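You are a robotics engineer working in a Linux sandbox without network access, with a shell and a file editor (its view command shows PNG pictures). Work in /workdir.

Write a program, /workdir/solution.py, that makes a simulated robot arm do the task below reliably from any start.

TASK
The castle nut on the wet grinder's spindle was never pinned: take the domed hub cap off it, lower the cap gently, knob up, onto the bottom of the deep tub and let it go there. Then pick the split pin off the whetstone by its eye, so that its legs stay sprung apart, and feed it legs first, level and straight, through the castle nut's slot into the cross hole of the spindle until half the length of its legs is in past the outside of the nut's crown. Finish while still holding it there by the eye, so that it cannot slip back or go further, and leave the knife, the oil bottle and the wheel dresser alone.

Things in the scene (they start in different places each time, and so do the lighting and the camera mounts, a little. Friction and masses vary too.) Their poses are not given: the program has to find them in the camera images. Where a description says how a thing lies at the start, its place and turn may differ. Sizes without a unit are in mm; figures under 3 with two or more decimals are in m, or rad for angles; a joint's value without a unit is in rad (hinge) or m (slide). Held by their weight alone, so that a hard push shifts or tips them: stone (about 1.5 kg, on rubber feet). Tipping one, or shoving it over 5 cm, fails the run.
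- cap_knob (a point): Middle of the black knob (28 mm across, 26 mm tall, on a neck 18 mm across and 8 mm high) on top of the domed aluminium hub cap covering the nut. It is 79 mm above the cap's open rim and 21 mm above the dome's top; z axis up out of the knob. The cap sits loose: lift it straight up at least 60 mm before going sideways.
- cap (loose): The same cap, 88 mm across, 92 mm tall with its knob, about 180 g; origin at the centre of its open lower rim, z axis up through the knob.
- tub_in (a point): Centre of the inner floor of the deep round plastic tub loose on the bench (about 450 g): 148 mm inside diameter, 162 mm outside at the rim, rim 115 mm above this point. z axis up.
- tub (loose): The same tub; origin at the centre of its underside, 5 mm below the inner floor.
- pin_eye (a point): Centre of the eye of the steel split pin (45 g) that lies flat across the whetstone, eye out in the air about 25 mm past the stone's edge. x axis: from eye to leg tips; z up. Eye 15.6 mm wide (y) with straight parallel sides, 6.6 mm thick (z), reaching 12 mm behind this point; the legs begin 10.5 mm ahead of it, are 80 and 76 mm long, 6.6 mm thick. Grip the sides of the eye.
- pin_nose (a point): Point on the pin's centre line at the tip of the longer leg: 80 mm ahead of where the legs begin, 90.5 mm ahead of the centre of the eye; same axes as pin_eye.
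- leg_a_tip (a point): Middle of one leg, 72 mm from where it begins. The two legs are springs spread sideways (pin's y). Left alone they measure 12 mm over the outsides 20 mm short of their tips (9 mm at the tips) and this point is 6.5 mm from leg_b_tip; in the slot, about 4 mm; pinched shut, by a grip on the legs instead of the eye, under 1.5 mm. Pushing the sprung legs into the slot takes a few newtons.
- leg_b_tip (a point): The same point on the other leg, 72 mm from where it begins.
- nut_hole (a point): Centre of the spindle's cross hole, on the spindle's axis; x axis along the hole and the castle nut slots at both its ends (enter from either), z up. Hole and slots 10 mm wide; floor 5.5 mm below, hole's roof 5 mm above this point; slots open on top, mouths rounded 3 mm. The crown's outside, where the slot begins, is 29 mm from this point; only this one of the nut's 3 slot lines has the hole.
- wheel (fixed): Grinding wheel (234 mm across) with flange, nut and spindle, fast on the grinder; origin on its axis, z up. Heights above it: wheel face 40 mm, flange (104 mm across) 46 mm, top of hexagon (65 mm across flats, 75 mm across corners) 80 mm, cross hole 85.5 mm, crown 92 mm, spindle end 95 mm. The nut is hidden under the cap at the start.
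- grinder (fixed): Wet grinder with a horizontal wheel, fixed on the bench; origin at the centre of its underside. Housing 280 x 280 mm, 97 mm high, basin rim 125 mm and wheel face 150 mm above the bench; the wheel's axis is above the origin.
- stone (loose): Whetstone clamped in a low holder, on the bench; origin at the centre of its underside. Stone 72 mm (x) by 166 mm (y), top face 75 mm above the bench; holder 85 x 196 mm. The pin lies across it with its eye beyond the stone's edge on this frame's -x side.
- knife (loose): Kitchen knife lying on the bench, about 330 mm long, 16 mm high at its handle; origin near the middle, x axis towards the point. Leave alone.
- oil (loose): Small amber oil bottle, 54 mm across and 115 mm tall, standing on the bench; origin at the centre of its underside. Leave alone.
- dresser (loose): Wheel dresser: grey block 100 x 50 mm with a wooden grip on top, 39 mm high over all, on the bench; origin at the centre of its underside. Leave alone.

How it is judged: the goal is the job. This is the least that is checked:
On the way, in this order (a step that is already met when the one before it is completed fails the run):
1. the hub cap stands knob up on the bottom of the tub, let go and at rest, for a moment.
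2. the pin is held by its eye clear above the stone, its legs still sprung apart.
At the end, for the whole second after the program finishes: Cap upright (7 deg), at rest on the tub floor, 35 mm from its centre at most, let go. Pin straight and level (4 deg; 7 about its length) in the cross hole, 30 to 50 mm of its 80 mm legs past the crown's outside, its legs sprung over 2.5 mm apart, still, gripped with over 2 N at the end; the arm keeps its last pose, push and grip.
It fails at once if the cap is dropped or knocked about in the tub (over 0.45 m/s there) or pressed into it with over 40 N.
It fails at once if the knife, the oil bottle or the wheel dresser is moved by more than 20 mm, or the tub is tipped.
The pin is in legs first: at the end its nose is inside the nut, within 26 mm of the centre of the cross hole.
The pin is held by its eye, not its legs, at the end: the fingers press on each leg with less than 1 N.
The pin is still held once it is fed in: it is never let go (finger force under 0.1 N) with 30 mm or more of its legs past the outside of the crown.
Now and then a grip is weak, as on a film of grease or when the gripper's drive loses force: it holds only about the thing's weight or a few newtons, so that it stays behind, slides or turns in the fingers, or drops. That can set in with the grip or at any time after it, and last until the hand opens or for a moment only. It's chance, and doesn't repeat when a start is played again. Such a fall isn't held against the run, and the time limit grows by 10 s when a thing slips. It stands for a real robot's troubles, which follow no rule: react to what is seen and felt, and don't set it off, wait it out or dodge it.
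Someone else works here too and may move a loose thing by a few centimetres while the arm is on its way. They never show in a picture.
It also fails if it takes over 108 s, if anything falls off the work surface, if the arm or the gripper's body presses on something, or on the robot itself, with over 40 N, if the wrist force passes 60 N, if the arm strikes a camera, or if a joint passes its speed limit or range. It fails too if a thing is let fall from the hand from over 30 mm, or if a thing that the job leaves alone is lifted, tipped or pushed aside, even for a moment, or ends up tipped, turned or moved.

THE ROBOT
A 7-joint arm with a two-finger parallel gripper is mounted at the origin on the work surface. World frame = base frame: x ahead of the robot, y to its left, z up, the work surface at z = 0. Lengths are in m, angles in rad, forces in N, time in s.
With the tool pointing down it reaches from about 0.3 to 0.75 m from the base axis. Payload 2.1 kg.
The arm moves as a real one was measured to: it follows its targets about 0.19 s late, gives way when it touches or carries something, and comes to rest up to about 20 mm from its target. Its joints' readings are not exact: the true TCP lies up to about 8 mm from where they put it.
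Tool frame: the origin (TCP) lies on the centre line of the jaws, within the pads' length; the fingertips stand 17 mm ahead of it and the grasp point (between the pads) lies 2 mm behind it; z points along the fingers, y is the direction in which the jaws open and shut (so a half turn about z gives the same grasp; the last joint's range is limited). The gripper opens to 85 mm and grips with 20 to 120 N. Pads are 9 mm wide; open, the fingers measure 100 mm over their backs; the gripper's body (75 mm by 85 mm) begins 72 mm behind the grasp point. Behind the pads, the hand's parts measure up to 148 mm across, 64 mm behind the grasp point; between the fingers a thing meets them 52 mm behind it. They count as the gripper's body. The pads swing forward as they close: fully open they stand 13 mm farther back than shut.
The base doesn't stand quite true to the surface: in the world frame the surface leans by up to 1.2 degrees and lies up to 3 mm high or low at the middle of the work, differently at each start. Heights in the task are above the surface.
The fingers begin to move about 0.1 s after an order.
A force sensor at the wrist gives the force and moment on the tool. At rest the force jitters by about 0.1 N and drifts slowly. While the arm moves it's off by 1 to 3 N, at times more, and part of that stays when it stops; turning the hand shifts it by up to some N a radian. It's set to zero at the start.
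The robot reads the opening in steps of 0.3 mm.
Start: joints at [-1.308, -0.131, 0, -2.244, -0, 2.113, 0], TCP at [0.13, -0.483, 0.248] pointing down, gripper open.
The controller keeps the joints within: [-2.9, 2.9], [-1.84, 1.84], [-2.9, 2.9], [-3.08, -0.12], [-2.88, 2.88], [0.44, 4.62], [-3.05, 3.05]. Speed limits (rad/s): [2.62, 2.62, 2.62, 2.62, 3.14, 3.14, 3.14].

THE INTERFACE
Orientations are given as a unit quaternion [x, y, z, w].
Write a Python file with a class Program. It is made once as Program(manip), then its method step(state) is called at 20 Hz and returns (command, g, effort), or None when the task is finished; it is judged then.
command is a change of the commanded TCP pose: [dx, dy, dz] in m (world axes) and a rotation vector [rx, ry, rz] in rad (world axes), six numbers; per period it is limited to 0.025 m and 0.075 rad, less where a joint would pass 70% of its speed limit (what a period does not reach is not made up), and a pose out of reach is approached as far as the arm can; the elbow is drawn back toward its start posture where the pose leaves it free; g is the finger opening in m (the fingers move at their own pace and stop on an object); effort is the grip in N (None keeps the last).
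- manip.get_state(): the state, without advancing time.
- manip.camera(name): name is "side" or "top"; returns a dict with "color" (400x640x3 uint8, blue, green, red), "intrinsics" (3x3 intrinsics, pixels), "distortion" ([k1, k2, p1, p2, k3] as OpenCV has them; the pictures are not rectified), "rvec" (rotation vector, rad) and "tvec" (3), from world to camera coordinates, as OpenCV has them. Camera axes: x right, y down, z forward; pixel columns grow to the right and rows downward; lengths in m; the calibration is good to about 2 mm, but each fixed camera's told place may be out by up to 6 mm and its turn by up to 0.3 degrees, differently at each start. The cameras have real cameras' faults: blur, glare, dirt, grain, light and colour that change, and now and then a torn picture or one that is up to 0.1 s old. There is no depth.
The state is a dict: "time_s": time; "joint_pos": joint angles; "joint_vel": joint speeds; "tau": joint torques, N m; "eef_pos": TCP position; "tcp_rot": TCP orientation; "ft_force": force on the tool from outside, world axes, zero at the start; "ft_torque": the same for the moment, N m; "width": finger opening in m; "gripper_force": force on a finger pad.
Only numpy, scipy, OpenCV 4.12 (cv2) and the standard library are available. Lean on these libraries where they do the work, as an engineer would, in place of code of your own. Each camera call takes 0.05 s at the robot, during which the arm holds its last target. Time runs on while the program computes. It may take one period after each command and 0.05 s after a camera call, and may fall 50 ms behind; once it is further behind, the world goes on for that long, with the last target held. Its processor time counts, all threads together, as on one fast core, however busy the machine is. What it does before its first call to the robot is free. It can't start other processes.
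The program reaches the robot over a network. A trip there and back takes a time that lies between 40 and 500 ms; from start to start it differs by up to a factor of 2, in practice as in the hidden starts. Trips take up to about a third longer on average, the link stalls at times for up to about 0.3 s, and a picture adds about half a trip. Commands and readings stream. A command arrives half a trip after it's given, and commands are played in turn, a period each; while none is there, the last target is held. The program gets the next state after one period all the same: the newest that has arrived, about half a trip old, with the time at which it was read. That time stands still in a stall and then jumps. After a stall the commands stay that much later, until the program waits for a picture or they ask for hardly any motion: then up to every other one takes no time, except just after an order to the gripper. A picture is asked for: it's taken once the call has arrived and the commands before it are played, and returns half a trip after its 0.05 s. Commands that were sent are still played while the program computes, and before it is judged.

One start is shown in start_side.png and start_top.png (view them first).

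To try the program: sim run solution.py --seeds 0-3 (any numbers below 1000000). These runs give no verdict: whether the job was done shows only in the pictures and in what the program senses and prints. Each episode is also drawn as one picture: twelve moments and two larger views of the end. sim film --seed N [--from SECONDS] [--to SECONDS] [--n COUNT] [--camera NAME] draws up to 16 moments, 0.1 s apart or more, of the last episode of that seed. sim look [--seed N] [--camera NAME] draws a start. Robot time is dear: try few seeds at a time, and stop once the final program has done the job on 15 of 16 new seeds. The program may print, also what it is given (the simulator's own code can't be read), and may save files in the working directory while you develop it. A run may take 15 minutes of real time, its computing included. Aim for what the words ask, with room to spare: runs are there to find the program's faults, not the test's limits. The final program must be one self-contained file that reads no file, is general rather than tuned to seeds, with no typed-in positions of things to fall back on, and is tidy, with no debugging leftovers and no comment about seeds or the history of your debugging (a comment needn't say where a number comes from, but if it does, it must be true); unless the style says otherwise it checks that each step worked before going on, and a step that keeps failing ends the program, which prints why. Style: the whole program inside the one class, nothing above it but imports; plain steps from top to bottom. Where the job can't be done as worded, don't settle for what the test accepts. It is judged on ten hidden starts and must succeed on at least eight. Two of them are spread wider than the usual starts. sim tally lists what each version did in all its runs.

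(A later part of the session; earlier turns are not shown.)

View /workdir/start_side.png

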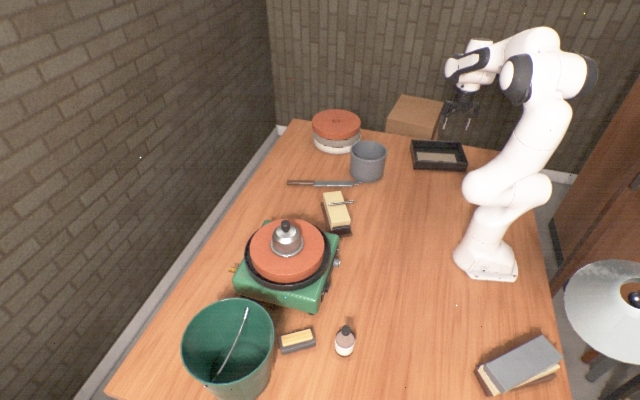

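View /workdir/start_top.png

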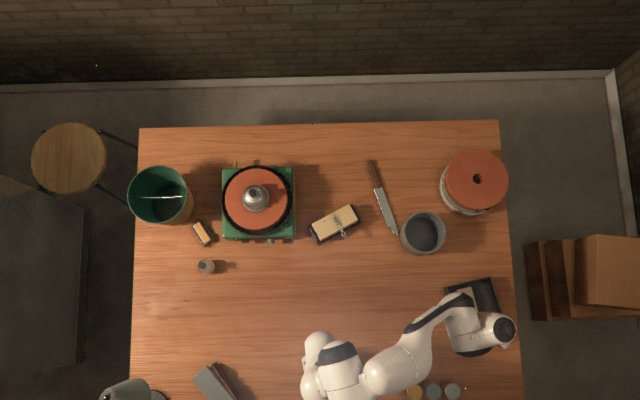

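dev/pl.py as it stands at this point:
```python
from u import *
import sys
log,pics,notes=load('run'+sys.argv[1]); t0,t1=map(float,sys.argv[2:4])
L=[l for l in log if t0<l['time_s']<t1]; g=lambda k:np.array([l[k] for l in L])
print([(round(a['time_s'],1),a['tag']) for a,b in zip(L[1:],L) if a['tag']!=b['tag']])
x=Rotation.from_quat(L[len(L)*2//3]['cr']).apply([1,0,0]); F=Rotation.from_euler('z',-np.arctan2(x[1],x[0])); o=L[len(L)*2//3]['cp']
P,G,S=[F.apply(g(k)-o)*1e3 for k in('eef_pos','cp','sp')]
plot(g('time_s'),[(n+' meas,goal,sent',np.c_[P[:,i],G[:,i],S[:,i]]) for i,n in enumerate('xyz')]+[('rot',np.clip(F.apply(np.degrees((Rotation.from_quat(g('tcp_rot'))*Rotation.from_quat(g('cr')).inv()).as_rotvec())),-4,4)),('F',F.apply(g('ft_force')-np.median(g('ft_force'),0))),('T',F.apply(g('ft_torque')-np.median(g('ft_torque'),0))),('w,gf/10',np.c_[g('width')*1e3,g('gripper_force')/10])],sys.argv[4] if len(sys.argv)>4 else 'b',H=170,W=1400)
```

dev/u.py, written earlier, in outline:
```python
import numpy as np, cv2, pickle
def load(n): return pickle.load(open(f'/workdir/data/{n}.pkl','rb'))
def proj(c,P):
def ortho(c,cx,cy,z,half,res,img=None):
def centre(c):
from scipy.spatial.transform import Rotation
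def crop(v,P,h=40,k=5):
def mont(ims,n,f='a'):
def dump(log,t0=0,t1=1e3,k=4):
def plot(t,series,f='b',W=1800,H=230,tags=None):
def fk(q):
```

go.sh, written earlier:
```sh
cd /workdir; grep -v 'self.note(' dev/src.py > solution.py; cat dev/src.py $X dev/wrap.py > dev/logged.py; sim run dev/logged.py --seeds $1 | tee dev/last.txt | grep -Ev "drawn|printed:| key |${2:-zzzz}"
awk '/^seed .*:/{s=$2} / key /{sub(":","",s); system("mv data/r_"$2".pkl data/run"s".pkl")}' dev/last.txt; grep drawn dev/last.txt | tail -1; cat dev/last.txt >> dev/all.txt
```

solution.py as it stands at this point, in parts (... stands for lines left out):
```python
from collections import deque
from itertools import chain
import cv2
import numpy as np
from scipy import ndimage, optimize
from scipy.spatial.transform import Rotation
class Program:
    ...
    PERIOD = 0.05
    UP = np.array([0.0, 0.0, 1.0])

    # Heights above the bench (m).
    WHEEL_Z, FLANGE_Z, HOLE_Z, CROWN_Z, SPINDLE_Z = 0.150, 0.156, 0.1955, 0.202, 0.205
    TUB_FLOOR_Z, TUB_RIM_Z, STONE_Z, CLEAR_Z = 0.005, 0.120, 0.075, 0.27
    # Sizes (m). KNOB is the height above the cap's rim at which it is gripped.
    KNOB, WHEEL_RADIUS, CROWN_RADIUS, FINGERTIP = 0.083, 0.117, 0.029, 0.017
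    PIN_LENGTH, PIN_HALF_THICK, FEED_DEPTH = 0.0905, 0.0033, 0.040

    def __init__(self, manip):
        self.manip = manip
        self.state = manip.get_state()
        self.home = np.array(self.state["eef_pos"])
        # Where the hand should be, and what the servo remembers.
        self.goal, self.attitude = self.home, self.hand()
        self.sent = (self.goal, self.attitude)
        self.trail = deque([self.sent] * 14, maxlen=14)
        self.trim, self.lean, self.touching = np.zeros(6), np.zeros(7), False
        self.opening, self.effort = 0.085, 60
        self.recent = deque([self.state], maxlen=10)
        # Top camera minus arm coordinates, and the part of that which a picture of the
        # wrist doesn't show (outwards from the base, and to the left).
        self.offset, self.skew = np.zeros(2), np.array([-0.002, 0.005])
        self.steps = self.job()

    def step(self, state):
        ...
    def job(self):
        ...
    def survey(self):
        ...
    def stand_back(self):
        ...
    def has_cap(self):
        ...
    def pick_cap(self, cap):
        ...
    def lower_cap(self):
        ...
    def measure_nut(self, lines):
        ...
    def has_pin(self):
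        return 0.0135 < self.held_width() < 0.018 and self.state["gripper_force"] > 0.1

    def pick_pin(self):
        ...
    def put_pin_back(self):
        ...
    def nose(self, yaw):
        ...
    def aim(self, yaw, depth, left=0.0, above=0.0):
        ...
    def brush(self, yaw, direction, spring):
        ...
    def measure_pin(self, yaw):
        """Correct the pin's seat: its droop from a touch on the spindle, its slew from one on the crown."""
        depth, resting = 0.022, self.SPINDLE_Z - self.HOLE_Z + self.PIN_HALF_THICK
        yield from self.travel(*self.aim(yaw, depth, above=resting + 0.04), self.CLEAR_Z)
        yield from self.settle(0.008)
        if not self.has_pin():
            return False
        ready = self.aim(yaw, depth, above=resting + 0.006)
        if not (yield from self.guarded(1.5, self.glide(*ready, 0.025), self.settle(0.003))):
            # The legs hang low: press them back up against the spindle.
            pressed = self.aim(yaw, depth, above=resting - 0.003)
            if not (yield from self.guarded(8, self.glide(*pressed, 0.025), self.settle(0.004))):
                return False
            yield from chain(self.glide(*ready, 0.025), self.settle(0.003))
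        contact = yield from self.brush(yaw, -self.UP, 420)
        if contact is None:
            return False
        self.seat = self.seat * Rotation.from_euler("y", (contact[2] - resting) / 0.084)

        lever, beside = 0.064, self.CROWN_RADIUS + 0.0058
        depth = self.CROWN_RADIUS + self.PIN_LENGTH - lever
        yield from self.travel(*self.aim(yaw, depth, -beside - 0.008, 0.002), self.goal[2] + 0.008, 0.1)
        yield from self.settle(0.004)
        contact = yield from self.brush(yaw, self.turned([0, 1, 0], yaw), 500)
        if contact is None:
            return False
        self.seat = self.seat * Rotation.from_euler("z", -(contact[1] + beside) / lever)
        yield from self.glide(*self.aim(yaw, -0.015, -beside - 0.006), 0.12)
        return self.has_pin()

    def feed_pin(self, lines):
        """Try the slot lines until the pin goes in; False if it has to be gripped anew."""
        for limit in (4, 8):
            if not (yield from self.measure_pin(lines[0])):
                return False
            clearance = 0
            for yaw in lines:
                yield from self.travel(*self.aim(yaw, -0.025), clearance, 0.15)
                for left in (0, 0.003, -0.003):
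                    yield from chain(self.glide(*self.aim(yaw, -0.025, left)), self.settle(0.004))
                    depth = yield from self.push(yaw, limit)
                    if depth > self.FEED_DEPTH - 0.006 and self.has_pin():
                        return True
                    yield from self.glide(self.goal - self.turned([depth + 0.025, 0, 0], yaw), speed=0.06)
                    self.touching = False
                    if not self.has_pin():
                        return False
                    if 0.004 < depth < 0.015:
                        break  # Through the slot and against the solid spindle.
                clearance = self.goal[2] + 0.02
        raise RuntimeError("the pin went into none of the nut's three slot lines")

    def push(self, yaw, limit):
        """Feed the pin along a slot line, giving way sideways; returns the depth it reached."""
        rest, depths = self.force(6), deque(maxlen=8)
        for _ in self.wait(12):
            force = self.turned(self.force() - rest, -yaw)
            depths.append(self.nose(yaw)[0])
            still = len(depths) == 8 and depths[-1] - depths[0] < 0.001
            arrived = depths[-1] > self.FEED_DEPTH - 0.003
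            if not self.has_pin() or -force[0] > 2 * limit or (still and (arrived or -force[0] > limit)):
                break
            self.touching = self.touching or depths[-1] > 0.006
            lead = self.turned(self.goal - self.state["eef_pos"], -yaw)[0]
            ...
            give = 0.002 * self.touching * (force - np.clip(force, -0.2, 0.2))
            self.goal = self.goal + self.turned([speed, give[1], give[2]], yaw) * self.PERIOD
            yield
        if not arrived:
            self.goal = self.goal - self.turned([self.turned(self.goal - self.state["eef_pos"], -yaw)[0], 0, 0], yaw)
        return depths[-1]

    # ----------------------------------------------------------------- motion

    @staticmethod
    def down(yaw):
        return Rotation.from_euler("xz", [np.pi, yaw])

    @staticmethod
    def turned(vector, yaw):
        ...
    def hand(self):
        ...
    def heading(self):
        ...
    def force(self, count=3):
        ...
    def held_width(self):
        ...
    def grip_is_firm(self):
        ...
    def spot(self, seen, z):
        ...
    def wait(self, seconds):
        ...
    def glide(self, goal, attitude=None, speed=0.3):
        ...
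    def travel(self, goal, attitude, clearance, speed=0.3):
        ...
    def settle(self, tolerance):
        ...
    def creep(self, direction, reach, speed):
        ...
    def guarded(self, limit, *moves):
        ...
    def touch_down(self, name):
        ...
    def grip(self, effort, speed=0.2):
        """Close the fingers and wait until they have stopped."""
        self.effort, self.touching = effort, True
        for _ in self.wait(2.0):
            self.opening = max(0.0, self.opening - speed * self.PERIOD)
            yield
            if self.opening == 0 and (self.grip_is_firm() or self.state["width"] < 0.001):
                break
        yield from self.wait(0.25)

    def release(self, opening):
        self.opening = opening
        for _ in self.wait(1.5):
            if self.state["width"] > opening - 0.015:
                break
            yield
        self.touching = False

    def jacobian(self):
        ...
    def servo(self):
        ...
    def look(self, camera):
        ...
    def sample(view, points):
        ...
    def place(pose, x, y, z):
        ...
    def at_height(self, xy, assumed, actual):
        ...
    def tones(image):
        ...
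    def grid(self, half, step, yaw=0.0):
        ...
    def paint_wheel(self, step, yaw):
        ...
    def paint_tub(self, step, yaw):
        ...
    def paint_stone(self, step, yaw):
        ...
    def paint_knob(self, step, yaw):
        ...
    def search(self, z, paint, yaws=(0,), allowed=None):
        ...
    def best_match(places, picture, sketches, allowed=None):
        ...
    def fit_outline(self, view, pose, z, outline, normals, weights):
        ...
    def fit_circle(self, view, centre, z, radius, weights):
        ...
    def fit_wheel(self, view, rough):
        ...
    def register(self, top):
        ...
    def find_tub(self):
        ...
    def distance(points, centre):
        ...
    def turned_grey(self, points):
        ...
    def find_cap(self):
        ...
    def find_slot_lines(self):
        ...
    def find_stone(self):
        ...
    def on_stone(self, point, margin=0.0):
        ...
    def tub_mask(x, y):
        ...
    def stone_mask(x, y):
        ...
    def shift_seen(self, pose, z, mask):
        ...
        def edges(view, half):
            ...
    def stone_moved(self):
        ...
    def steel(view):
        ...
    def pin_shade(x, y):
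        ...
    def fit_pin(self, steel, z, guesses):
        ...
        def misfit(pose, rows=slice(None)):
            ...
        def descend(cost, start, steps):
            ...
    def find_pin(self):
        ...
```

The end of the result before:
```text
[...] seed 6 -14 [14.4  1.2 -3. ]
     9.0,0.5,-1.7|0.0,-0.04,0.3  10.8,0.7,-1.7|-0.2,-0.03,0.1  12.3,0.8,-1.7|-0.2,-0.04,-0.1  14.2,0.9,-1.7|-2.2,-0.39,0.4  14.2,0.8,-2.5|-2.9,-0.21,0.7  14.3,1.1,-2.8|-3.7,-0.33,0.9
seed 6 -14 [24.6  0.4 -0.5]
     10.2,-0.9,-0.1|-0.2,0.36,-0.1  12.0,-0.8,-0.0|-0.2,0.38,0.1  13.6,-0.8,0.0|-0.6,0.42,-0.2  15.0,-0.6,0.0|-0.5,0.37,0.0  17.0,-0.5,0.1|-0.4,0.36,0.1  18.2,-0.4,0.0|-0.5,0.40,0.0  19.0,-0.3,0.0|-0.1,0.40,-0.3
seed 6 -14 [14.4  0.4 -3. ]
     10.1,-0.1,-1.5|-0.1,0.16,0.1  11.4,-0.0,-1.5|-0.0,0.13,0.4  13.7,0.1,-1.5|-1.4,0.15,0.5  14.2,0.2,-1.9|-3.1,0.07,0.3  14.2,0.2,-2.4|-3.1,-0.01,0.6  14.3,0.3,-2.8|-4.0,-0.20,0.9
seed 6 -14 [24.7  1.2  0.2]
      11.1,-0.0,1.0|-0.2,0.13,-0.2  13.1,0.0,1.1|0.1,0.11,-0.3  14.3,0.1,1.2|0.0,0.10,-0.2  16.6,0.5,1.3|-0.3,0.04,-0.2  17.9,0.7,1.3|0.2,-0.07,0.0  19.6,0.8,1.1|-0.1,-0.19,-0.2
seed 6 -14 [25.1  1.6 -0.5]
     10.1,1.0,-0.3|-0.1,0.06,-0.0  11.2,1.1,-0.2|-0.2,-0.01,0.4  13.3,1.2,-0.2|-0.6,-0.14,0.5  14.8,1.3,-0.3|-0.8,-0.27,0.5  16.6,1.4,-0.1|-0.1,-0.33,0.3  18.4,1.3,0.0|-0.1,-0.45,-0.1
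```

```bash
cd /workdir; python3 - <<'E'
s=open('dev/src.py').read()
a=s.index('    def feed_pin'); b=s.index('    def push(')
s=s[:a]+'''    def feed_pin(self, lines):
        """Try the slot lines until the pin goes in; False if it has to be gripped anew."""
        for limit in (4, 8):
            measured = False
            for yaw in lines:
                above = 0.0013
                if measured:
                    yield from self.travel(*self.aim(yaw, -0.025, above=above), self.goal[2] + 0.02, 0.15)
                for _ in range(3):
                    measured = measured or (yield from self.measure_pin(yaw))
                    if not measured:
                        return False
                    yield from chain(self.glide(*self.aim(yaw, -0.025, above=above), 0.15), self.settle(0.004))
                    depth = yield from self.push(yaw, limit)
                    if depth > self.FEED_DEPTH - 0.005 and self.has_pin():
                        return True
                    yield from self.glide(self.goal - self.turned([depth + 0.025, 0, 0], yaw), speed=0.06)
                    self.touching = False
                    if not self.has_pin():
                        return False
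                    if depth < 0.0065:  # Stopped outside the slot: the pin has moved in the fingers.
                        measured = False
                    elif depth < 0.013:  # Stopped by the solid spindle: no hole on this line.
                        break
                    else:  # Caught on the lower lip of the hole.
                        above += 0.0012
        raise RuntimeError("the pin went into none of the nut's three slot lines")

'''+s[b:]
s=s.replace('self.state["gripper_force"] > 0.1','self.state["gripper_force"] > 2.5').replace('np.array([-0.002, 0.005])','np.array([-0.003, 0.005])').replace('self.CROWN_RADIUS + 0.0058','self.CROWN_RADIUS + 0.006')
open('dev/src.py','w').write(s)
E
bash dev/go.sh 8-15 'offset|shift| tub 0| cap 0|cap down|slot|crown|level|peaks.*}$'
```

```text
seed 8: ran (71.42 s, 0.19 s of it while the program computed)
  peaks (forces smoothed over 0.04 s; joint_speed as a share of its limit): {'wrist_N': 11.66, 'joint_speed': 0.38}; upsets: ['tub was moved 16 mm at 16.3 s']
    9.1 cap grip 0.0289 60.928 [0.3611, 0.7194, -0.0325]
    39.7 nut [0.5407, 0.0995, 0.1987] [-0.0062, 0.0042]
    39.7 pin [0.4899, -0.1891, -0.1296] -0.7445 -0.9139 [-0.0629, 0.0094, 0.0]
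    49.9 pin grip 0.0156 118.5947 [0.0009, 0.0008, 0.0001]
    57.9 droop [-0.0006, -0.0012, -0.0001]
    61.9 slew [-0.0004, 0.0002, 0.0019]
    69.3 pushed -2.9726 [0.0396, 0.0014, 0.0005] [-0.3992, -0.921, -0.133] 0.0156
    Done: the cap is in the tub and the pin is held half way in.
seed 9: ran (71.78 s, 0.24 s of it while the program computed)
  peaks (forces smoothed over 0.04 s; joint_speed as a share of its limit): {'wrist_N': 10.58, 'joint_speed': 0.38}; upsets: ['tub was moved 22 mm at 14.7 s']
    9.0 cap grip 0.0287 61.7493 [0.2069, 0.4629, 0.8555]
    38.4 nut [0.6128, 0.2066, 0.1963] [-0.0054, 0.0037]
    38.4 pin [0.4728, -0.3977, -0.1282] -0.7477 -0.847 [-0.059, -0.0337, 0.0]
    49.3 pin grip 0.0156 118.6215 [0.0004, 0.0003, 0.0005]
    58.0 droop [0.0002, -0.0014, 0.0004]
    61.8 slew [0.0018, -0.0014, 0.0023]
    69.6 pushed 24.9902 [0.0422, 0.0008, 0.0001] [-0.4358, 0.1607, 0.2717] 0.0156
    Done: the cap is in the tub and the pin is held half way in.
seed 10: ran (69.75 s, 0.18 s of it while the program computed)
    8.7 cap grip 0.0291 60.2024 [-0.5141, -0.0917, 0.3895]
    38.2 nut [0.6309, 0.2183, 0.2015] [-0.0035, 0.0071]
    38.2 pin [0.4155, -0.3838, -0.1837] -0.7526 -0.894 [-0.0576, 0.0249, 0.0]
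    48.4 pin grip 0.0158 118.3879 [0.0001, 0.0001, -0.0002]
    57.3 droop [0.0004, -0.0004, 0.0004]
    60.3 slew [0.002, -0.0028, 0.0013]
    67.9 pushed 14.8118 [0.0417, 0.0006, 0.0002] [-0.3303, -0.8128, 0.2877] 0.0158
    Done: the cap is in the tub and the pin is held half way in.
seed 11: ran (84.04 s, 0.23 s of it while the program computed)
    8.5 cap grip 0.029 61.4195 [0.1297, -0.2432, -1.4283]
    35.2 nut [0.6368, 0.0888, 0.1966] [-0.005, 0.0019]
    35.2 pin [0.3888, -0.434, 0.0507] -0.6875 -0.7941 [-0.0594, -0.026, 0.0]
    45.4 pin grip 0.0156 118.6688 [0.0004, -0.0001, 0.0003]
    54.0 droop [-0.001, -0.0013, -0.0009]
    58.0 slew [0.0016, 0.0012, 0.0028]
    63.6 pushed 28.8438 [0.0142, -0.0016, -0.0015] [-4.0712, -0.8004, 0.397] 0.0156
    68.7 pushed 28.8438 [0.0143, -0.0013, -0.0006] [-4.2854, -0.7749, 0.4432] 0.0156
    73.7 pushed 28.8438 [0.0142, -0.0013, 0.0007] [-4.2464, -0.1891, 0.537] 0.0156
    82.1 pushed -31.1562 [0.0404, 0.0006, 0.0022] [-0.3685, -0.4866, 0.5883] 0.0156
    Done: the cap is in the tub and the pin is held half way in.
seed 12: ran (72.92 s, 0.17 s of it while the program computed)
    9.1 cap grip 0.0289 60.8244 [0.5996, 0.4461, 1.2385]
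    40.6 nut [0.6587, 0.1146, 0.2012] [-0.0013, 0.0039]
    40.6 pin [0.3691, -0.3304, -0.1653] -0.7124 -0.8901 [-0.0596, 0.0189, 0.0]
    51.4 pin grip 0.0156 118.46 [0.0015, -0.0008, -0.0006]
    60.0 droop [-0.0004, -0.0011, -0.002]
    63.8 slew [0.0025, 0.0017, 0.0023]
    70.6 pushed 24.2008 [0.0395, -0.0002, 0.0023] [-0.3754, 0.1172, 0.5961] 0.0156
    Done: the cap is in the tub and the pin is held half way in.
seed 13: ran (86.37 s, 0.23 s of it while the program computed)
  peaks (forces smoothed over 0.04 s; joint_speed as a share of its limit): {'wrist_N': 11.17, 'joint_speed': 0.48}; upsets: ['tub was moved 32 mm at 12.3 s']
    8.7 cap grip 0.0286 60.3919 [0.1705, 0.4065, -1.4361]
    37.6 nut [0.5938, 0.0994, 0.1993] [-0.0022, 0.0047]
    37.6 pin [0.4311, -0.4166, -0.1702] -0.7523 -0.9106 [-0.0605, 0.0203, 0.0]
    48.0 pin grip 0.0159 118.6963 [0.0004, -0.0007, -0.0003]
    56.5 droop [-0.0008, -0.0017, -0.0]
    60.6 slew [0.0003, 0.0008, 0.0024]
    65.9 pushed 24.0168 [0.0141, -0.0007, -0.0009] [-4.1239, -0.9908, 0.815] 0.0158
    71.1 pushed 24.0168 [0.0142, -0.0009, -0.0007] [-4.2515, -0.4419, 0.3753] 0.0158
    76.1 pushed 24.0168 [0.0142, -0.0015, 0.0005] [-4.3687, 0.1462, 0.8488] 0.0158
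    84.5 pushed -35.9832 [0.0399, 0.0014, 0.0013] [-0.2235, -0.7337, 0.7201] 0.0158
    Done: the cap is in the tub and the pin is held half way in.
seed 14: ran (76.94 s, 0.28 s of it while the program computed)
    9.4 cap grip 0.0289 60.7499 [-0.0616, 0.5434, -0.1306]
    38.8 nut [0.5583, 0.1663, 0.1978] [-0.0029, 0.0027]
    38.8 pin [0.5082, -0.1862, 0.4277] -0.6878 -0.9435 [-0.0603, -0.0236, 0.0]
    50.4 pin grip 0.0155 14.6764 [0.0001, -0.0002, 0.0003]
    56.2 pin grip 0.0153 118.7189 [0.0005, -0.0002, 0.0007]
    63.8 droop [0.0, 0.0006, 0.0004]
    67.6 slew [0.0002, -0.0002, 0.0018]
    74.9 pushed 5.1733 [0.0416, 0.0019, 0.0006] [-0.3442, -0.7984, -0.2079] 0.0153
    Done: the cap is in the tub and the pin is held half way in.
seed 15: ran (84.4 s, 0.28 s of it while the program computed)
    11.2 cap grip 0.029 61.5201 [-0.1763, 0.2855, 0.9267]
    45.0 nut [0.6284, 0.1975, 0.2003] [-0.0048, 0.0053]
    45.0 pin [0.4379, -0.1744, 0.0202] -0.6777 -0.9213 [-0.0603, 0.0286, 0.0]
    56.8 pin grip 0.0153 25.1661 [0.0013, 0.0001, 0.0]
    61.9 pin grip 0.0159 118.6997 [0.0006, -0.0, -0.0007]
    70.4 droop [0.0001, -0.0011, -0.0012]
    74.3 slew [-0.0003, 0.0, 0.0007]
    82.3 pushed 5.2882 [0.0426, 0.0015, 0.0001] [-0.0772, -0.6846, 0.1398] 0.0158
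    Done: the cap is in the tub and the pin is held half way in.
8 run
seed 15 drawn, picture: /workdir/pics/film_49_15.png
```

```bash
cd /workdir; python3 dev/pl.py 8 62 70; cat > dev/fin.py <<'E'
from u import *
import sys; sys.path.insert(0,'/workdir')
from solution import Program
P=Program.__new__(Program); ims=[]
for s in sys.argv[1:]:
    log,pics,notes=load(f'run{s}'); p=pics[-1]; st,a=p[2:]; R=Rotation.from_quat(st['tcp_rot'])
    v=pics[1][1]; c=np.r_[P.fit_wheel(dict(v,color=np.float32(v['color'])),a['wheel']),.1955]
    yaw=np.radians([n for n in notes if n[1]=='pushed'][-1][2]); u=np.r_[np.cos(yaw),np.sin(yaw),0]
    mid=c-.035*u; im=crop(p[1],mid,28,8); u0=np.round(proj(p[1],mid))
    px=lambda X:tuple(np.round((proj(p[1],X)-u0+28.5)*8-.5).astype(int))
    for x in (.029,.045,.06,.0795): cv2.circle(im,px(c-x*u),2,(0,255,0),-1)
    cv2.putText(im,s,(3,14),0,.5,(255,255,255)); ims.append(im)
mont(ims,4)
E
python3 dev/fin.py 8 9 10 11 12 13 14 15
```

View /workdir/pics/a.png

View /workdir/pics/b.png

```text
[(62.5, 'feed_pin'), (64.3, 'feed_pin/push'), (69.3, '')]
```

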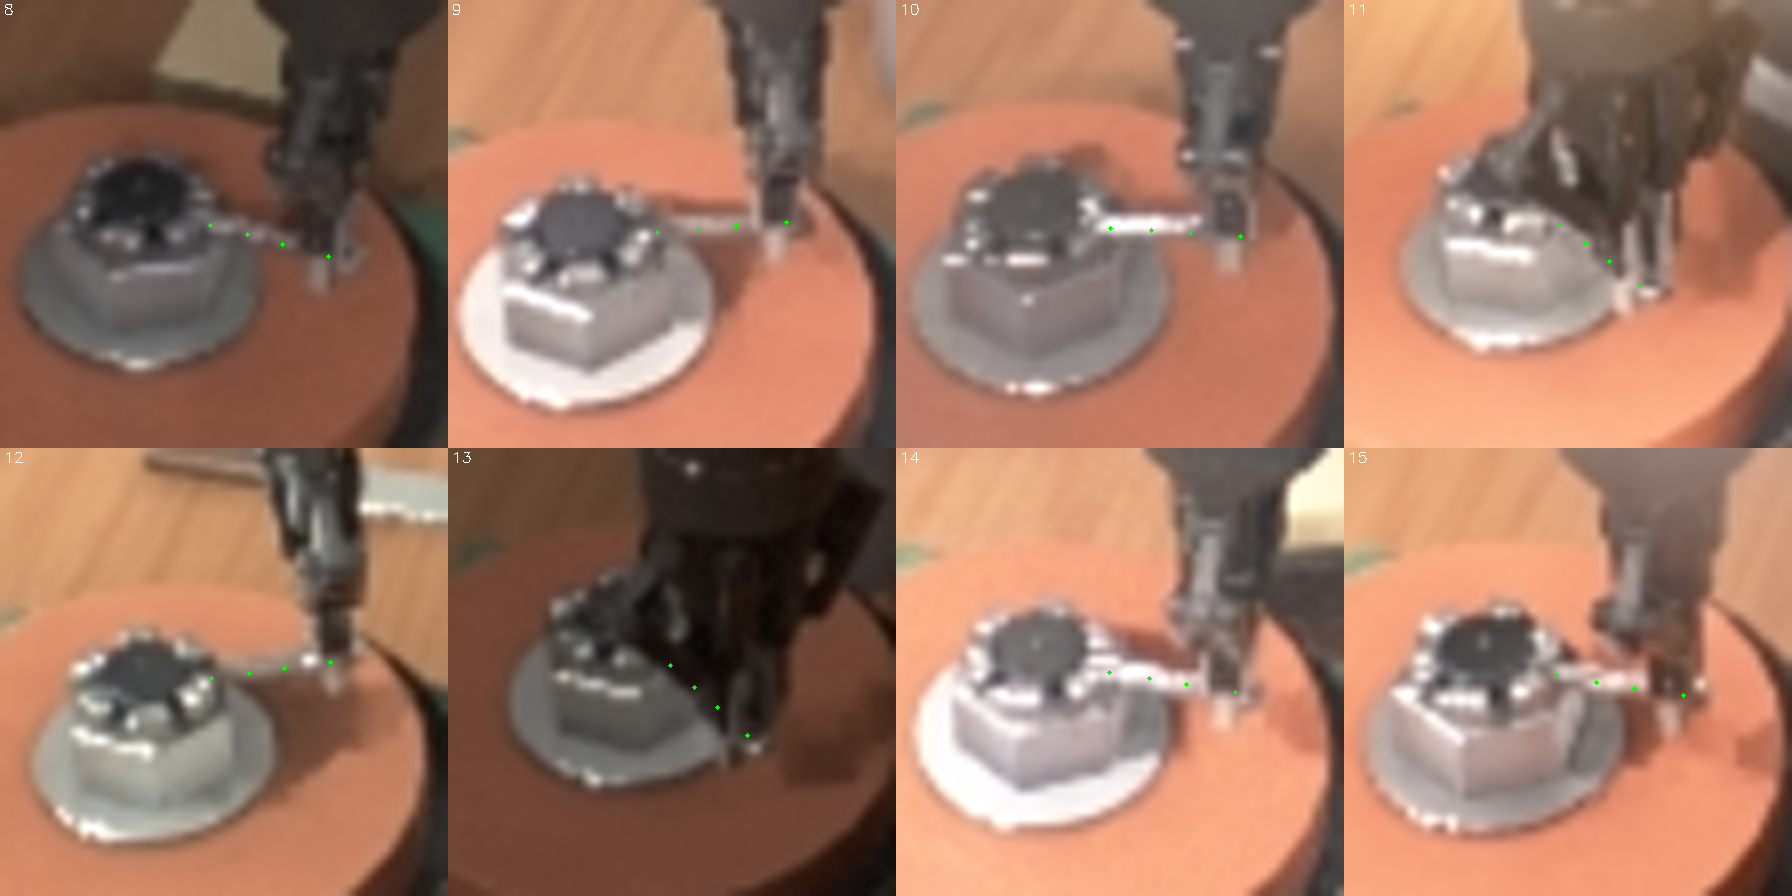

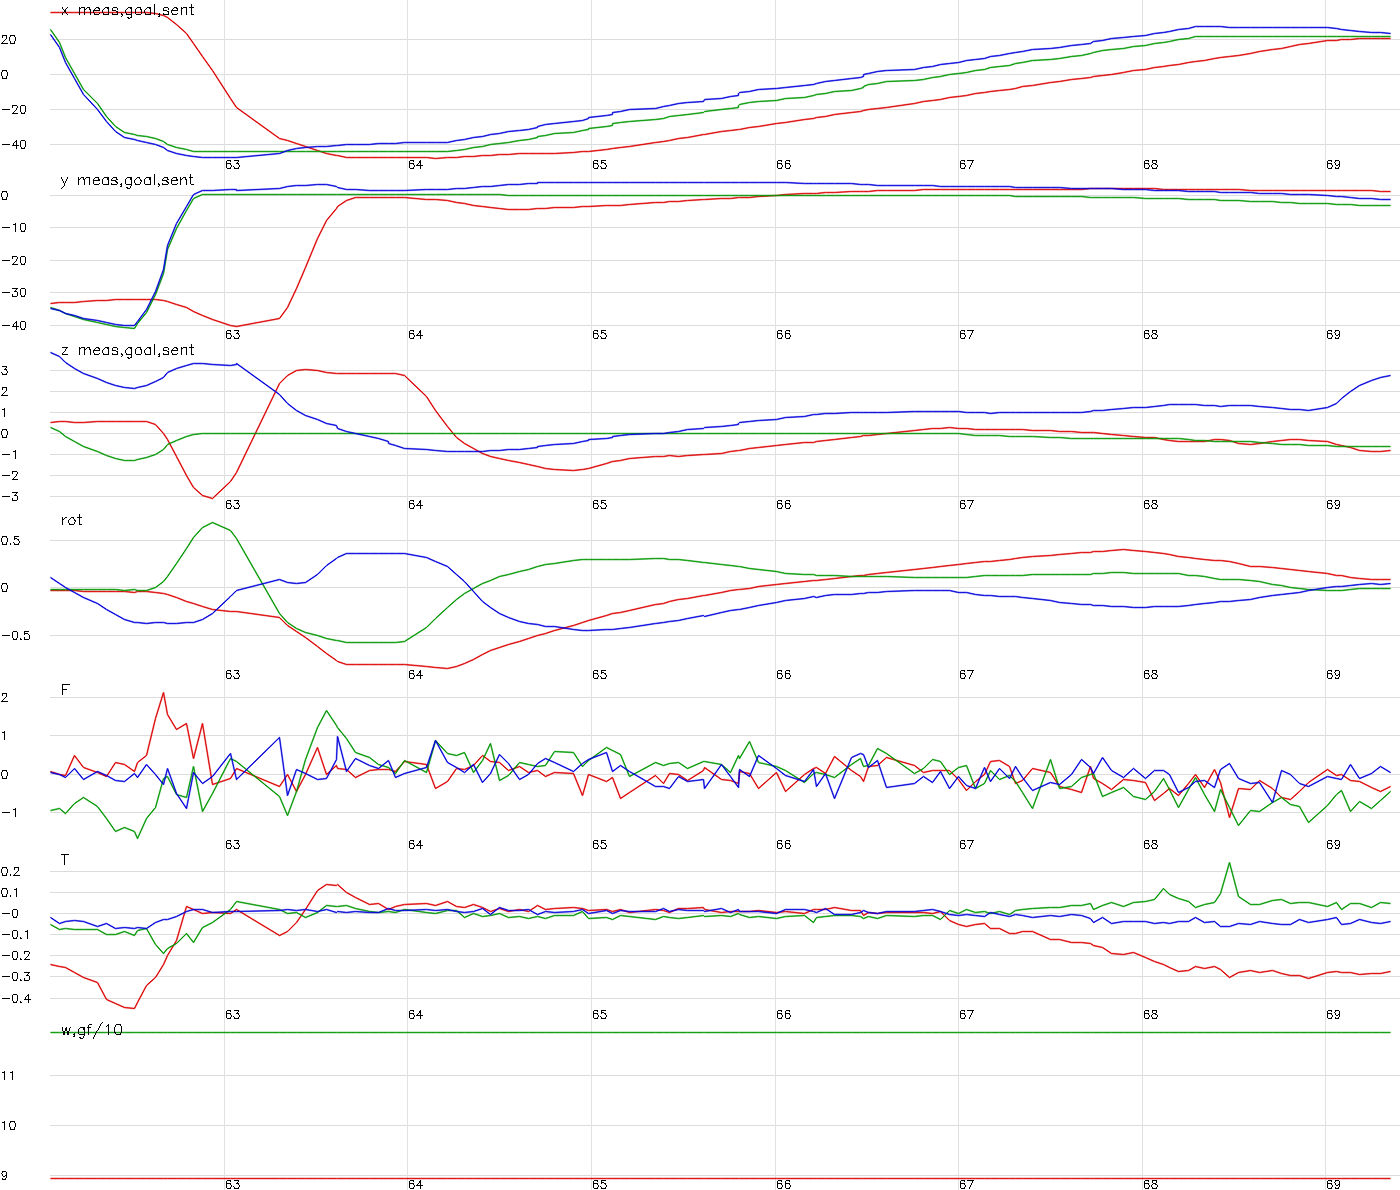

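```bash
cd /workdir; grep -E 'seed .*:|shift|cap 0|cap down| tub 0|slot|offset' dev/last.txt | awk '/seed/{printf "\n%s",$2;next} /offset/{printf " o%s",$NF;next} / tub /{printf " t%s",$3;next} {$1=$1; printf " | %s",$0}'; python3 - <<'E'
s=open('dev/src.py').read()
a=s.index('    def feed_pin'); b=s.index('    # ----------------------------------------------------------------- motion')
s=s[:a]+'''    def feed_pin(self, lines):
        """Try the slot lines until the pin goes in; False if it has to be gripped anew."""
        # The nose catches easily on the hole's lower lip, so it is aimed a little high. Each line
        # gets further tries at other heights and with more force, the lines straight ahead sooner.
        tries = sorted((abs(yaw) + delay, yaw, above, limit) for yaw in lines
                       for delay, above, limit in ((0, 0.0013, 4), (0.7, 0.0025, 7), (1.5, 0, 9)))
        measured = False
        for _, yaw, above, limit in tries:
            if measured:
                yield from self.travel(*self.aim(yaw, -self.RUN_UP, above=above), self.goal[2] + 0.02, 0.15)
            for _ in range(2):
                measured = measured or (yield from self.measure_pin(yaw))
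                if not measured:
                    return False
                yield from self.glide(*self.aim(yaw, -self.RUN_UP, above=above), 0.15)
                yield from self.settle(0.003)
                depth = yield from self.push(yaw, above, limit)
                if depth > self.FEED_DEPTH - 0.005 and self.has_pin():
                    return True
                self.goal = self.aim(yaw, depth, above=above)[0]
                yield from self.glide(*self.aim(yaw, -self.RUN_UP, above=above), 0.06)
                if not self.has_pin():
                    return False
                # If it stopped outside the slot, it has moved in the fingers.
                measured = depth > 0.0065
                if measured:
                    break
        raise RuntimeError("the pin went into none of the nut's three slot lines")

    def push(self, yaw, above, limit):
        """Feed the pin along a slot line until it is half in or stuck; returns the depth it reached."""
        rest, depths, wanted = self.force(6), deque(maxlen=8), -self.RUN_UP
        for _ in self.wait(12):
            resistance = self.turned(rest - self.force(), -yaw)[0]
            depths.append(self.nose(yaw)[0])
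            still = len(depths) == 8 and depths[-1] - depths[0] < 0.001
            arrived = depths[-1] > self.FEED_DEPTH - 0.004
            if not self.has_pin() or resistance > 2 * limit or (still and (arrived or resistance > limit)):
                break
            wanted += self.PERIOD * (0.016 if wanted < self.FEED_DEPTH - 0.002 else 0.006 * still)
            self.goal = self.aim(yaw, wanted, above=above)[0]
            yield
        self.note("pushed", np.degrees(yaw), self.nose(yaw), self.turned(self.force(6) - rest, -yaw), self.held_width())
        return depths[-1]

'''+s[b:]
s=s.replace('PIN_LENGTH, PIN_HALF_THICK, FEED_DEPTH = 0.0905, 0.0033, 0.040','PIN_LENGTH, PIN_HALF_THICK, RUN_UP, FEED_DEPTH = 0.0905, 0.0033, 0.028, 0.040')
s=s.replace('''        yield from self.glide(*self.aim(yaw, -0.015, -beside - 0.006), 0.12)
''','''        yield from self.glide(*self.aim(yaw, depth, -beside - 0.007, 0.002), 0.03)
        yield from self.glide(*self.aim(yaw, -0.015, -beside - 0.007, 0.002), 0.12)
''')
a=s.index('        for _ in self.wait(2.0):\n            self.opening'); b=s.index('    def release')
s=s[:a]+'''        for _ in self.wait(2.5):
            self.opening = max(0.0, self.opening - speed * self.PERIOD)
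            yield
            if self.opening > 0 or (self.state["gripper_force"] < 2 and self.state["width"] > 0.001):
                closing = self.state["time_s"]
            elif self.state["time_s"] > closing + 0.35:
                return

'''+s[b:]
open('dev/src.py','w').write(s)
E
cat > dev/x3.py <<'E'

_Q=Program
class Program(_Q):
    """Staged mishaps, to exercise the recovery steps."""
    fired=False
    def mode(s): return {195055:'hang',193655:'pinbench',192835:'capbench',195909:'droop',195946:'pinwheel',196205:'pinstone'}[int(s.first_top['tvec'][2]*1e5)]
    def setdown(s,p,yaw):
        yield from s.travel(p,s.down(yaw),max(s.goal[2],.27 if p[2]>.15 or p[2]<.05 else 0)); yield from s.settle(.006); s.opening=.05; yield from s.wait(.6)
        yield from s.glide(s.goal+.07*s.UP); yield from s.wait(.4); s.opening=0; yield from s.wait(1); s.note('staged',s.mode(),p,yaw)
    def lower_cap(s):
        if s.mode()=='capbench' and not s.fired:
            s.fired=True; yield from s.setdown(np.array([.36,.12,.1]),0)
        return (yield from _Q.lower_cap(s))
    def feed_pin(s,lines):
        m=s.mode()
        if not s.fired:
            s.fired=True
            if m=='pinbench': yield from s.setdown(np.array([.33,-.12,.035]),-.8)
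            if m=='pinwheel': yield from s.setdown(s.hole+[-.075,-.04,-.015],1.4)
            if m=='pinstone': yield from s.setdown(s.spot(s.place(s.stone,-.01,-.04,0),.105),1.2)
            if m in('hang','droop'):
                yield from s.glide(s.goal+.09*s.UP); s.effort=20; yield from s.wait(.6)
                for g in np.arange(.0148,.0160,.00002):
                    s.opening=g; yield
                    if s.state['gripper_force']<(9 if m=='droop' else 7): break
                s.opening=0; s.effort=120; yield from s.wait(.8); s.note('staged',m,g,min(x['gripper_force'] for x in s._log[-20:]))
        return (yield from _Q.feed_pin(s,lines))
E
X=dev/x3.py bash dev/go.sh 0-5 'offset|shift| tub 0|slot|crown|nut'
```

```text

8: o0.9778 t0.8365 | 1.1 cap 0.156 0.6628 1.0 [0.0017, -0.0009] o0.9556 t0.8365 | 15.2 shift [0.0, 0.0] 0.8449 | 17.3 shift [0.008, 0.014] 0.7883 | 20.9 cap down 0.0026 | 25.5 slot -2.8633 0.1727 | 25.5 slot -2.9726 0.2794 o1.0 o1.0 | 44.0 shift [0.0, 0.0] 0.8211 | 47.4 shift [0.0, 0.0] 0.7827
9: o0.9667 t0.7743 | 0.9 cap 0.156 0.562 0.7778 [0.0026, -0.0005] o1.0 t0.7743 | 13.6 shift [0.0, 0.0] 0.7912 | 15.7 shift [-0.018, -0.01] 0.6095 | 19.2 cap down 0.0031 | 24.0 slot 24.7652 0.129 | 24.0 slot 24.9902 0.2462 o1.0 o1.0 | 43.6 shift [0.0, 0.0] 0.7387 | 46.7 shift [0.0, 0.0] 0.8993
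10: o1.0 t0.6934 | 0.6 cap 0.156 0.5599 0.9889 [0.0027, -0.002] o1.0 t0.6934 | 13.6 shift [0.0, 0.0] 0.8064 | 15.5 shift [0.0, 0.0] 0.9137 | 18.6 cap down -0.0031 | 22.8 slot 14.1918 0.1576 | 22.8 slot 14.8118 0.2413 o1.0 o1.0 | 43.1 shift [0.0, 0.0] 0.678 | 46.1 shift [0.0, 0.0] 0.593
11: o0.9444 t0.6565 | 0.7 cap 0.156 0.6229 1.0 [0.0005, 0.0002] o0.9889 t0.6565 | 12.6 shift [0.0, 0.0] 0.8052 | 14.5 shift [0.0, 0.0] 0.8483 | 17.6 cap down -0.0003 | 22.2 slot 28.4894 0.115 | 22.2 slot 28.8438 0.1795 o1.0 o0.8667 | 40.0 shift [0.0, 0.0] 0.8462 | 43.1 shift [0.002, 0.0] 0.874
12: o0.9889 t0.7551 | 0.8 cap 0.156 0.699 0.8111 [-0.0021, -0.0005] o0.9778 t0.7551 | 13.7 shift [0.0, 0.0] 0.8081 | 15.8 shift [0.0, 0.0] 0.8823 | 19.0 cap down -0.0016 | 24.0 slot 23.0541 0.1673 | 24.0 slot 24.2008 0.2833 o1.0 o1.0 | 45.4 shift [0.0, 0.0] 0.9058 | 48.8 shift [0.0, 0.0] 0.7023
13: o0.9111 t0.767 | 0.8 cap 0.156 0.5725 1.0 [0.0009, -0.0017] o1.0 t0.767 | 13.2 shift [0.016, 0.026] 0.6999 | 16.0 shift [0.016, 0.026] 0.7818 | 19.1 cap down -0.0017 | 24.2 slot 23.6291 0.1415 | 24.2 slot 24.0168 0.2483 o1.0 o0.9111 | 42.5 shift [0.0, 0.002] 0.7417 | 45.7 shift [0.0, 0.0] 0.8447
14: o1.0 t0.824 | 0.8 cap 0.156 0.5628 1.0 [-0.001, -0.0001] o0.9667 t0.824 | 15.1 shift [0.0, 0.0] 0.8021 | 17.3 shift [0.0, 0.0] 0.8526 | 20.1 cap down 0.0047 | 24.7 slot 5.3018 0.1498 | 24.7 slot 5.1733 0.2603 o1.0 o1.0 | 43.3 shift [0.0, 0.0] 0.7764 | 46.6 shift [0.0, 0.0] 0.8961 | 52.4 shift [0.0, 0.0] 0.8918
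15: o1.0 t0.833 | 1.0 cap 0.156 0.5754 0.9667 [-0.0013, -0.0031] o1.0 t0.833 | 17.5 shift [0.0, 0.0] 0.7842 | 19.7 shift [0.0, 0.002] 0.9035 | 23.5 cap down -0.0089 | 28.5 slot 6.088 0.1325 | 28.5 slot 5.2882 0.2649 o1.0 o1.0 | 49.7 shift [0.0, 0.0] 0.8757 | 53.5 shift [0.0, 0.0] 0.8322 | 59.2 shift [0.0, 0.0] 0.714
8
9
10
11
12
13
14
15seed 0: ran (96.86 s, 0.24 s of it while the program computed)
  peaks (forces smoothed over 0.04 s; joint_speed as a share of its limit): {'wrist_N': 12.92, 'joint_speed': 0.39}
    0.9 cap 0.156 0.4957 0.8889 [0.0003, -0.0016]
    9.5 cap grip 0.0291 60.1805 [0.2016, 0.3319, 0.3207]
    20.5 cap down -0.0046
    40.1 pin [0.5324, -0.193, -0.3366] -0.6737 -0.9049 [-0.0625, -0.031, 0.0]
    46.0 level 0.0791 1.0
    50.2 pin grip 0.0156 118.6761 [0.0007, 0.0002, -0.0004]
    54.7 staged hang 0.0153 4.2066
    58.8 drooped [0.023, 0.0035, 0.0222]
    65.6 droop [-0.0005, -0.0007, 0.0042]
    70.1 slew [-0.0011, -0.0074, -0.0001]
    75.5 pushed 6.5803 [0.0, 0.0018, -0.0019] [-4.4484, 0.1367, 0.9533] 0.0151
    81.2 droop [0.0009, 0.0008, 0.007]
    86.5 slew [0.0006, 0.0079, 0.002]
    94.7 pushed 6.5803 [0.0385, 0.0008, 0.0013] [-0.2948, -0.0385, -0.0789] 0.0151
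    Done: the cap is in the tub and the pin is held half way in.
seed 1: stopped at 108.01 s: out of time (108.01 s, 0.86 s of it while the program computed)
  peaks (forces smoothed over 0.04 s; joint_speed as a share of its limit): {'wrist_N': 12.81, 'joint_speed': 0.42}
    0.6 cap 0.156 0.7636 1.0 [0.0003, -0.0004]
    7.1 cap grip 0.0292 60.3056 [0.3079, 0.0775, -1.3063]
    16.0 cap down -0.0015
    33.0 pin [0.3509, -0.4252, -0.3468] -0.7024 -0.9166 [-0.0596, -0.02, 0.0]
    39.2 level 0.082 1.0
    45.3 pin grip 0.0158 118.4227 [0.001, -0.001, -0.0002]
    53.2 staged pinbench [0.33, -0.12, 0.035] -0.8
    61.1 pin [0.335, -0.4758, -0.8374] -0.5353 -0.5277 [-0.0522, -0.0679, 0.0]
    65.8 level 0.0814 1.0
    70.2 pin grip 0.0 0.0 [-0.0001, -0.0003, -0.0015]
    74.1 pin grip 0.0 0.0 [0.0004, -0.0005, -0.0006]
    77.8 pin [0.3339, -0.4709, -0.907] -0.5173 -0.5161 [-0.0519, -0.0668, 0.0]
    82.5 level 0.0815 1.0
    88.9 pin grip 0.0 0.0 [0.0003, -0.001, -0.0011]
    93.1 pin grip 0.0 0.0 [0.0003, -0.0003, 0.0013]
    96.8 pin [0.3366, -0.4766, -0.8533] -0.5442 -0.5697 [-0.046, -0.0723, 0.0]
    101.7 level 0.0815 0.0
    105.0 pin grip 0.0 0.0 [0.0001, -0.0003, 0.0005]
seed 2: ran (66.3 s, 0.05 s of it while the program computed)
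  peaks (forces smoothed over 0.04 s; joint_speed as a share of its limit): {'wrist_N': 3.62, 'joint_speed': 0.54}
    0.9 cap 0.156 0.5267 0.9222 [0.0006, -0.0014]
    9.2 cap grip 0.0289 60.9305 [0.1679, -0.1042, 0.3291]
    16.6 staged capbench [0.36, 0.12, 0.1] 0.0
    23.8 cap 0.156 0.5088 0.5778 [-0.009, -0.0054]
    31.4 cap grip 0.0 0.0 [0.0867, -0.0062, 0.0281]
    36.2 cap grip 0.0 0.0 [0.2135, -0.0549, 0.0209]
    39.2 cap grip 0.0 0.0 [-0.0318, 0.0884, -0.3477]
    44.9 cap 0.156 0.5053 0.6 [-0.009, -0.0052]
    52.2 cap grip 0.0 0.0 [0.3348, 0.0556, 0.5507]
    55.7 cap grip 0.0 0.0 [-0.1654, 0.0442, -0.1248]
    58.8 cap grip 0.0 0.0 [-0.2412, 0.3834, 0.1082]
    Giving up: the cap could not be put in the tub
seed 3: ran (71.11 s, 0.3 s of it while the program computed)
  peaks (forces smoothed over 0.04 s; joint_speed as a share of its limit): {'wrist_N': 9.39, 'joint_speed': 0.38}; upsets: ['tub was moved 25 mm at 11.4 s']
    0.6 cap 0.156 0.6551 1.0 [-0.0011, -0.0014]
    8.0 cap grip 0.0287 62.1974 [-0.1821, 0.459, -0.1706]
    18.1 cap down 0.0006
    35.4 pin [0.3709, -0.4387, 0.095] -0.7841 -0.8845 [-0.0609, -0.0163, 0.0]
    42.2 level 0.0716 1.0
    46.0 pin grip 0.0153 118.6224 [0.0007, -0.0001, 0.0001]
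    50.0 staged droop 0.0151 6.8826
    56.8 droop [-0.0003, 0.0001, 0.0018]
    60.8 slew [0.0022, 0.0002, 0.0027]
    69.2 pushed 23.2898 [0.0385, 0.0008, 0.0012] [-0.3625, -0.9839, 0.1351] 0.0149
    Done: the cap is in the tub and the pin is held half way in.
seed 4: stopped at 108.01 s: out of time (108.01 s, 0.67 s of it while the program computed)
  peaks (forces smoothed over 0.04 s; joint_speed as a share of its limit): {'wrist_N': 10.17, 'joint_speed': 0.43}
    0.8 cap 0.156 0.4943 0.9889 [0.0017, -0.0006]
    9.9 cap grip 0.0289 60.6701 [0.3225, -0.7378, 0.5187]
    20.5 cap down 0.0041
    40.0 pin [0.4575, -0.1217, -0.5266] -0.5564 -0.8946 [-0.0581, 0.0371, 0.0]
    45.8 level 0.0824 1.0
    50.3 pin grip 0.0156 118.6119 [0.0003, 0.0005, 0.001]
    59.2 staged pinwheel [0.5653, 0.1824, 0.1857] 1.4
    68.3 pin [0.4198, -0.2219, -0.8998] -0.5146 -0.5317 [-0.0296, -0.0739, 0.0]
    74.1 level 0.0825 0.0
    79.6 pin grip 0.0 0.0 [0.0001, 0.0006, 0.0005]
    85.2 pin grip 0.0 0.0 [0.0008, -0.0001, 0.0005]
    89.7 pin [0.42, -0.2219, -0.9059] -0.5059 -0.5353 [-0.03, -0.0736, 0.0]
    95.5 level 0.0827 0.0
    99.4 pin grip 0.0 0.2079 [-0.0009, -0.0005, 0.0002]
    104.6 pin grip 0.0 0.0017 [0.0008, -0.0007, 0.0002]
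seed 5: ran (106.11 s, 0.57 s of it while the program computed)
  peaks (forces smoothed over 0.04 s; joint_speed as a share of its limit): {'wrist_N': 14.24, 'joint_speed': 0.51}
    0.9 cap 0.156 0.6829 1.0 [-0.001, -0.003]
    8.7 cap grip 0.0291 59.3609 [0.4411, 0.9347, 0.466]
    18.6 cap down -0.0052
    36.8 pin [0.3486, -0.3003, -0.0544] -0.665 -0.899 [-0.0604, -0.0182, 0.0]
    43.6 level 0.0719 1.0
    47.7 pin grip 0.0156 118.6323 [0.0003, -0.0005, -0.0002]
    54.0 staged pinstone [0.4029, -0.3273, 0.105] 1.2
    62.9 pin [0.358, -0.3559, -0.2633] -0.4642 -0.3039 [-0.0549, -0.0763, 0.0]
    62.9 pin [0.4034, -0.3216, 1.3087] -0.821 -0.8622 [-0.0082, -0.0397, 0.0]
    69.9 level 0.0723 0.0
    75.8 pin grip 0.0138 119.9371 [0.0023, -0.0004, 0.0001]
    84.5 droop [0.0004, -0.0001, -0.0015]
    88.8 slew [0.0011, 0.0009, 0.0024]
    94.7 pushed 26.6627 [0.0121, 0.0001, -0.0022] [-3.4092, -1.3835, 0.4984] 0.0138
    104.0 pushed -33.3373 [0.0366, 0.001, 0.0007] [-0.7272, -0.3899, -0.0306] 0.0138
    Done: the cap is in the tub and the pin is held half way in.
6 run
seed 5 drawn, picture: /workdir/pics/film_55_5.png
```

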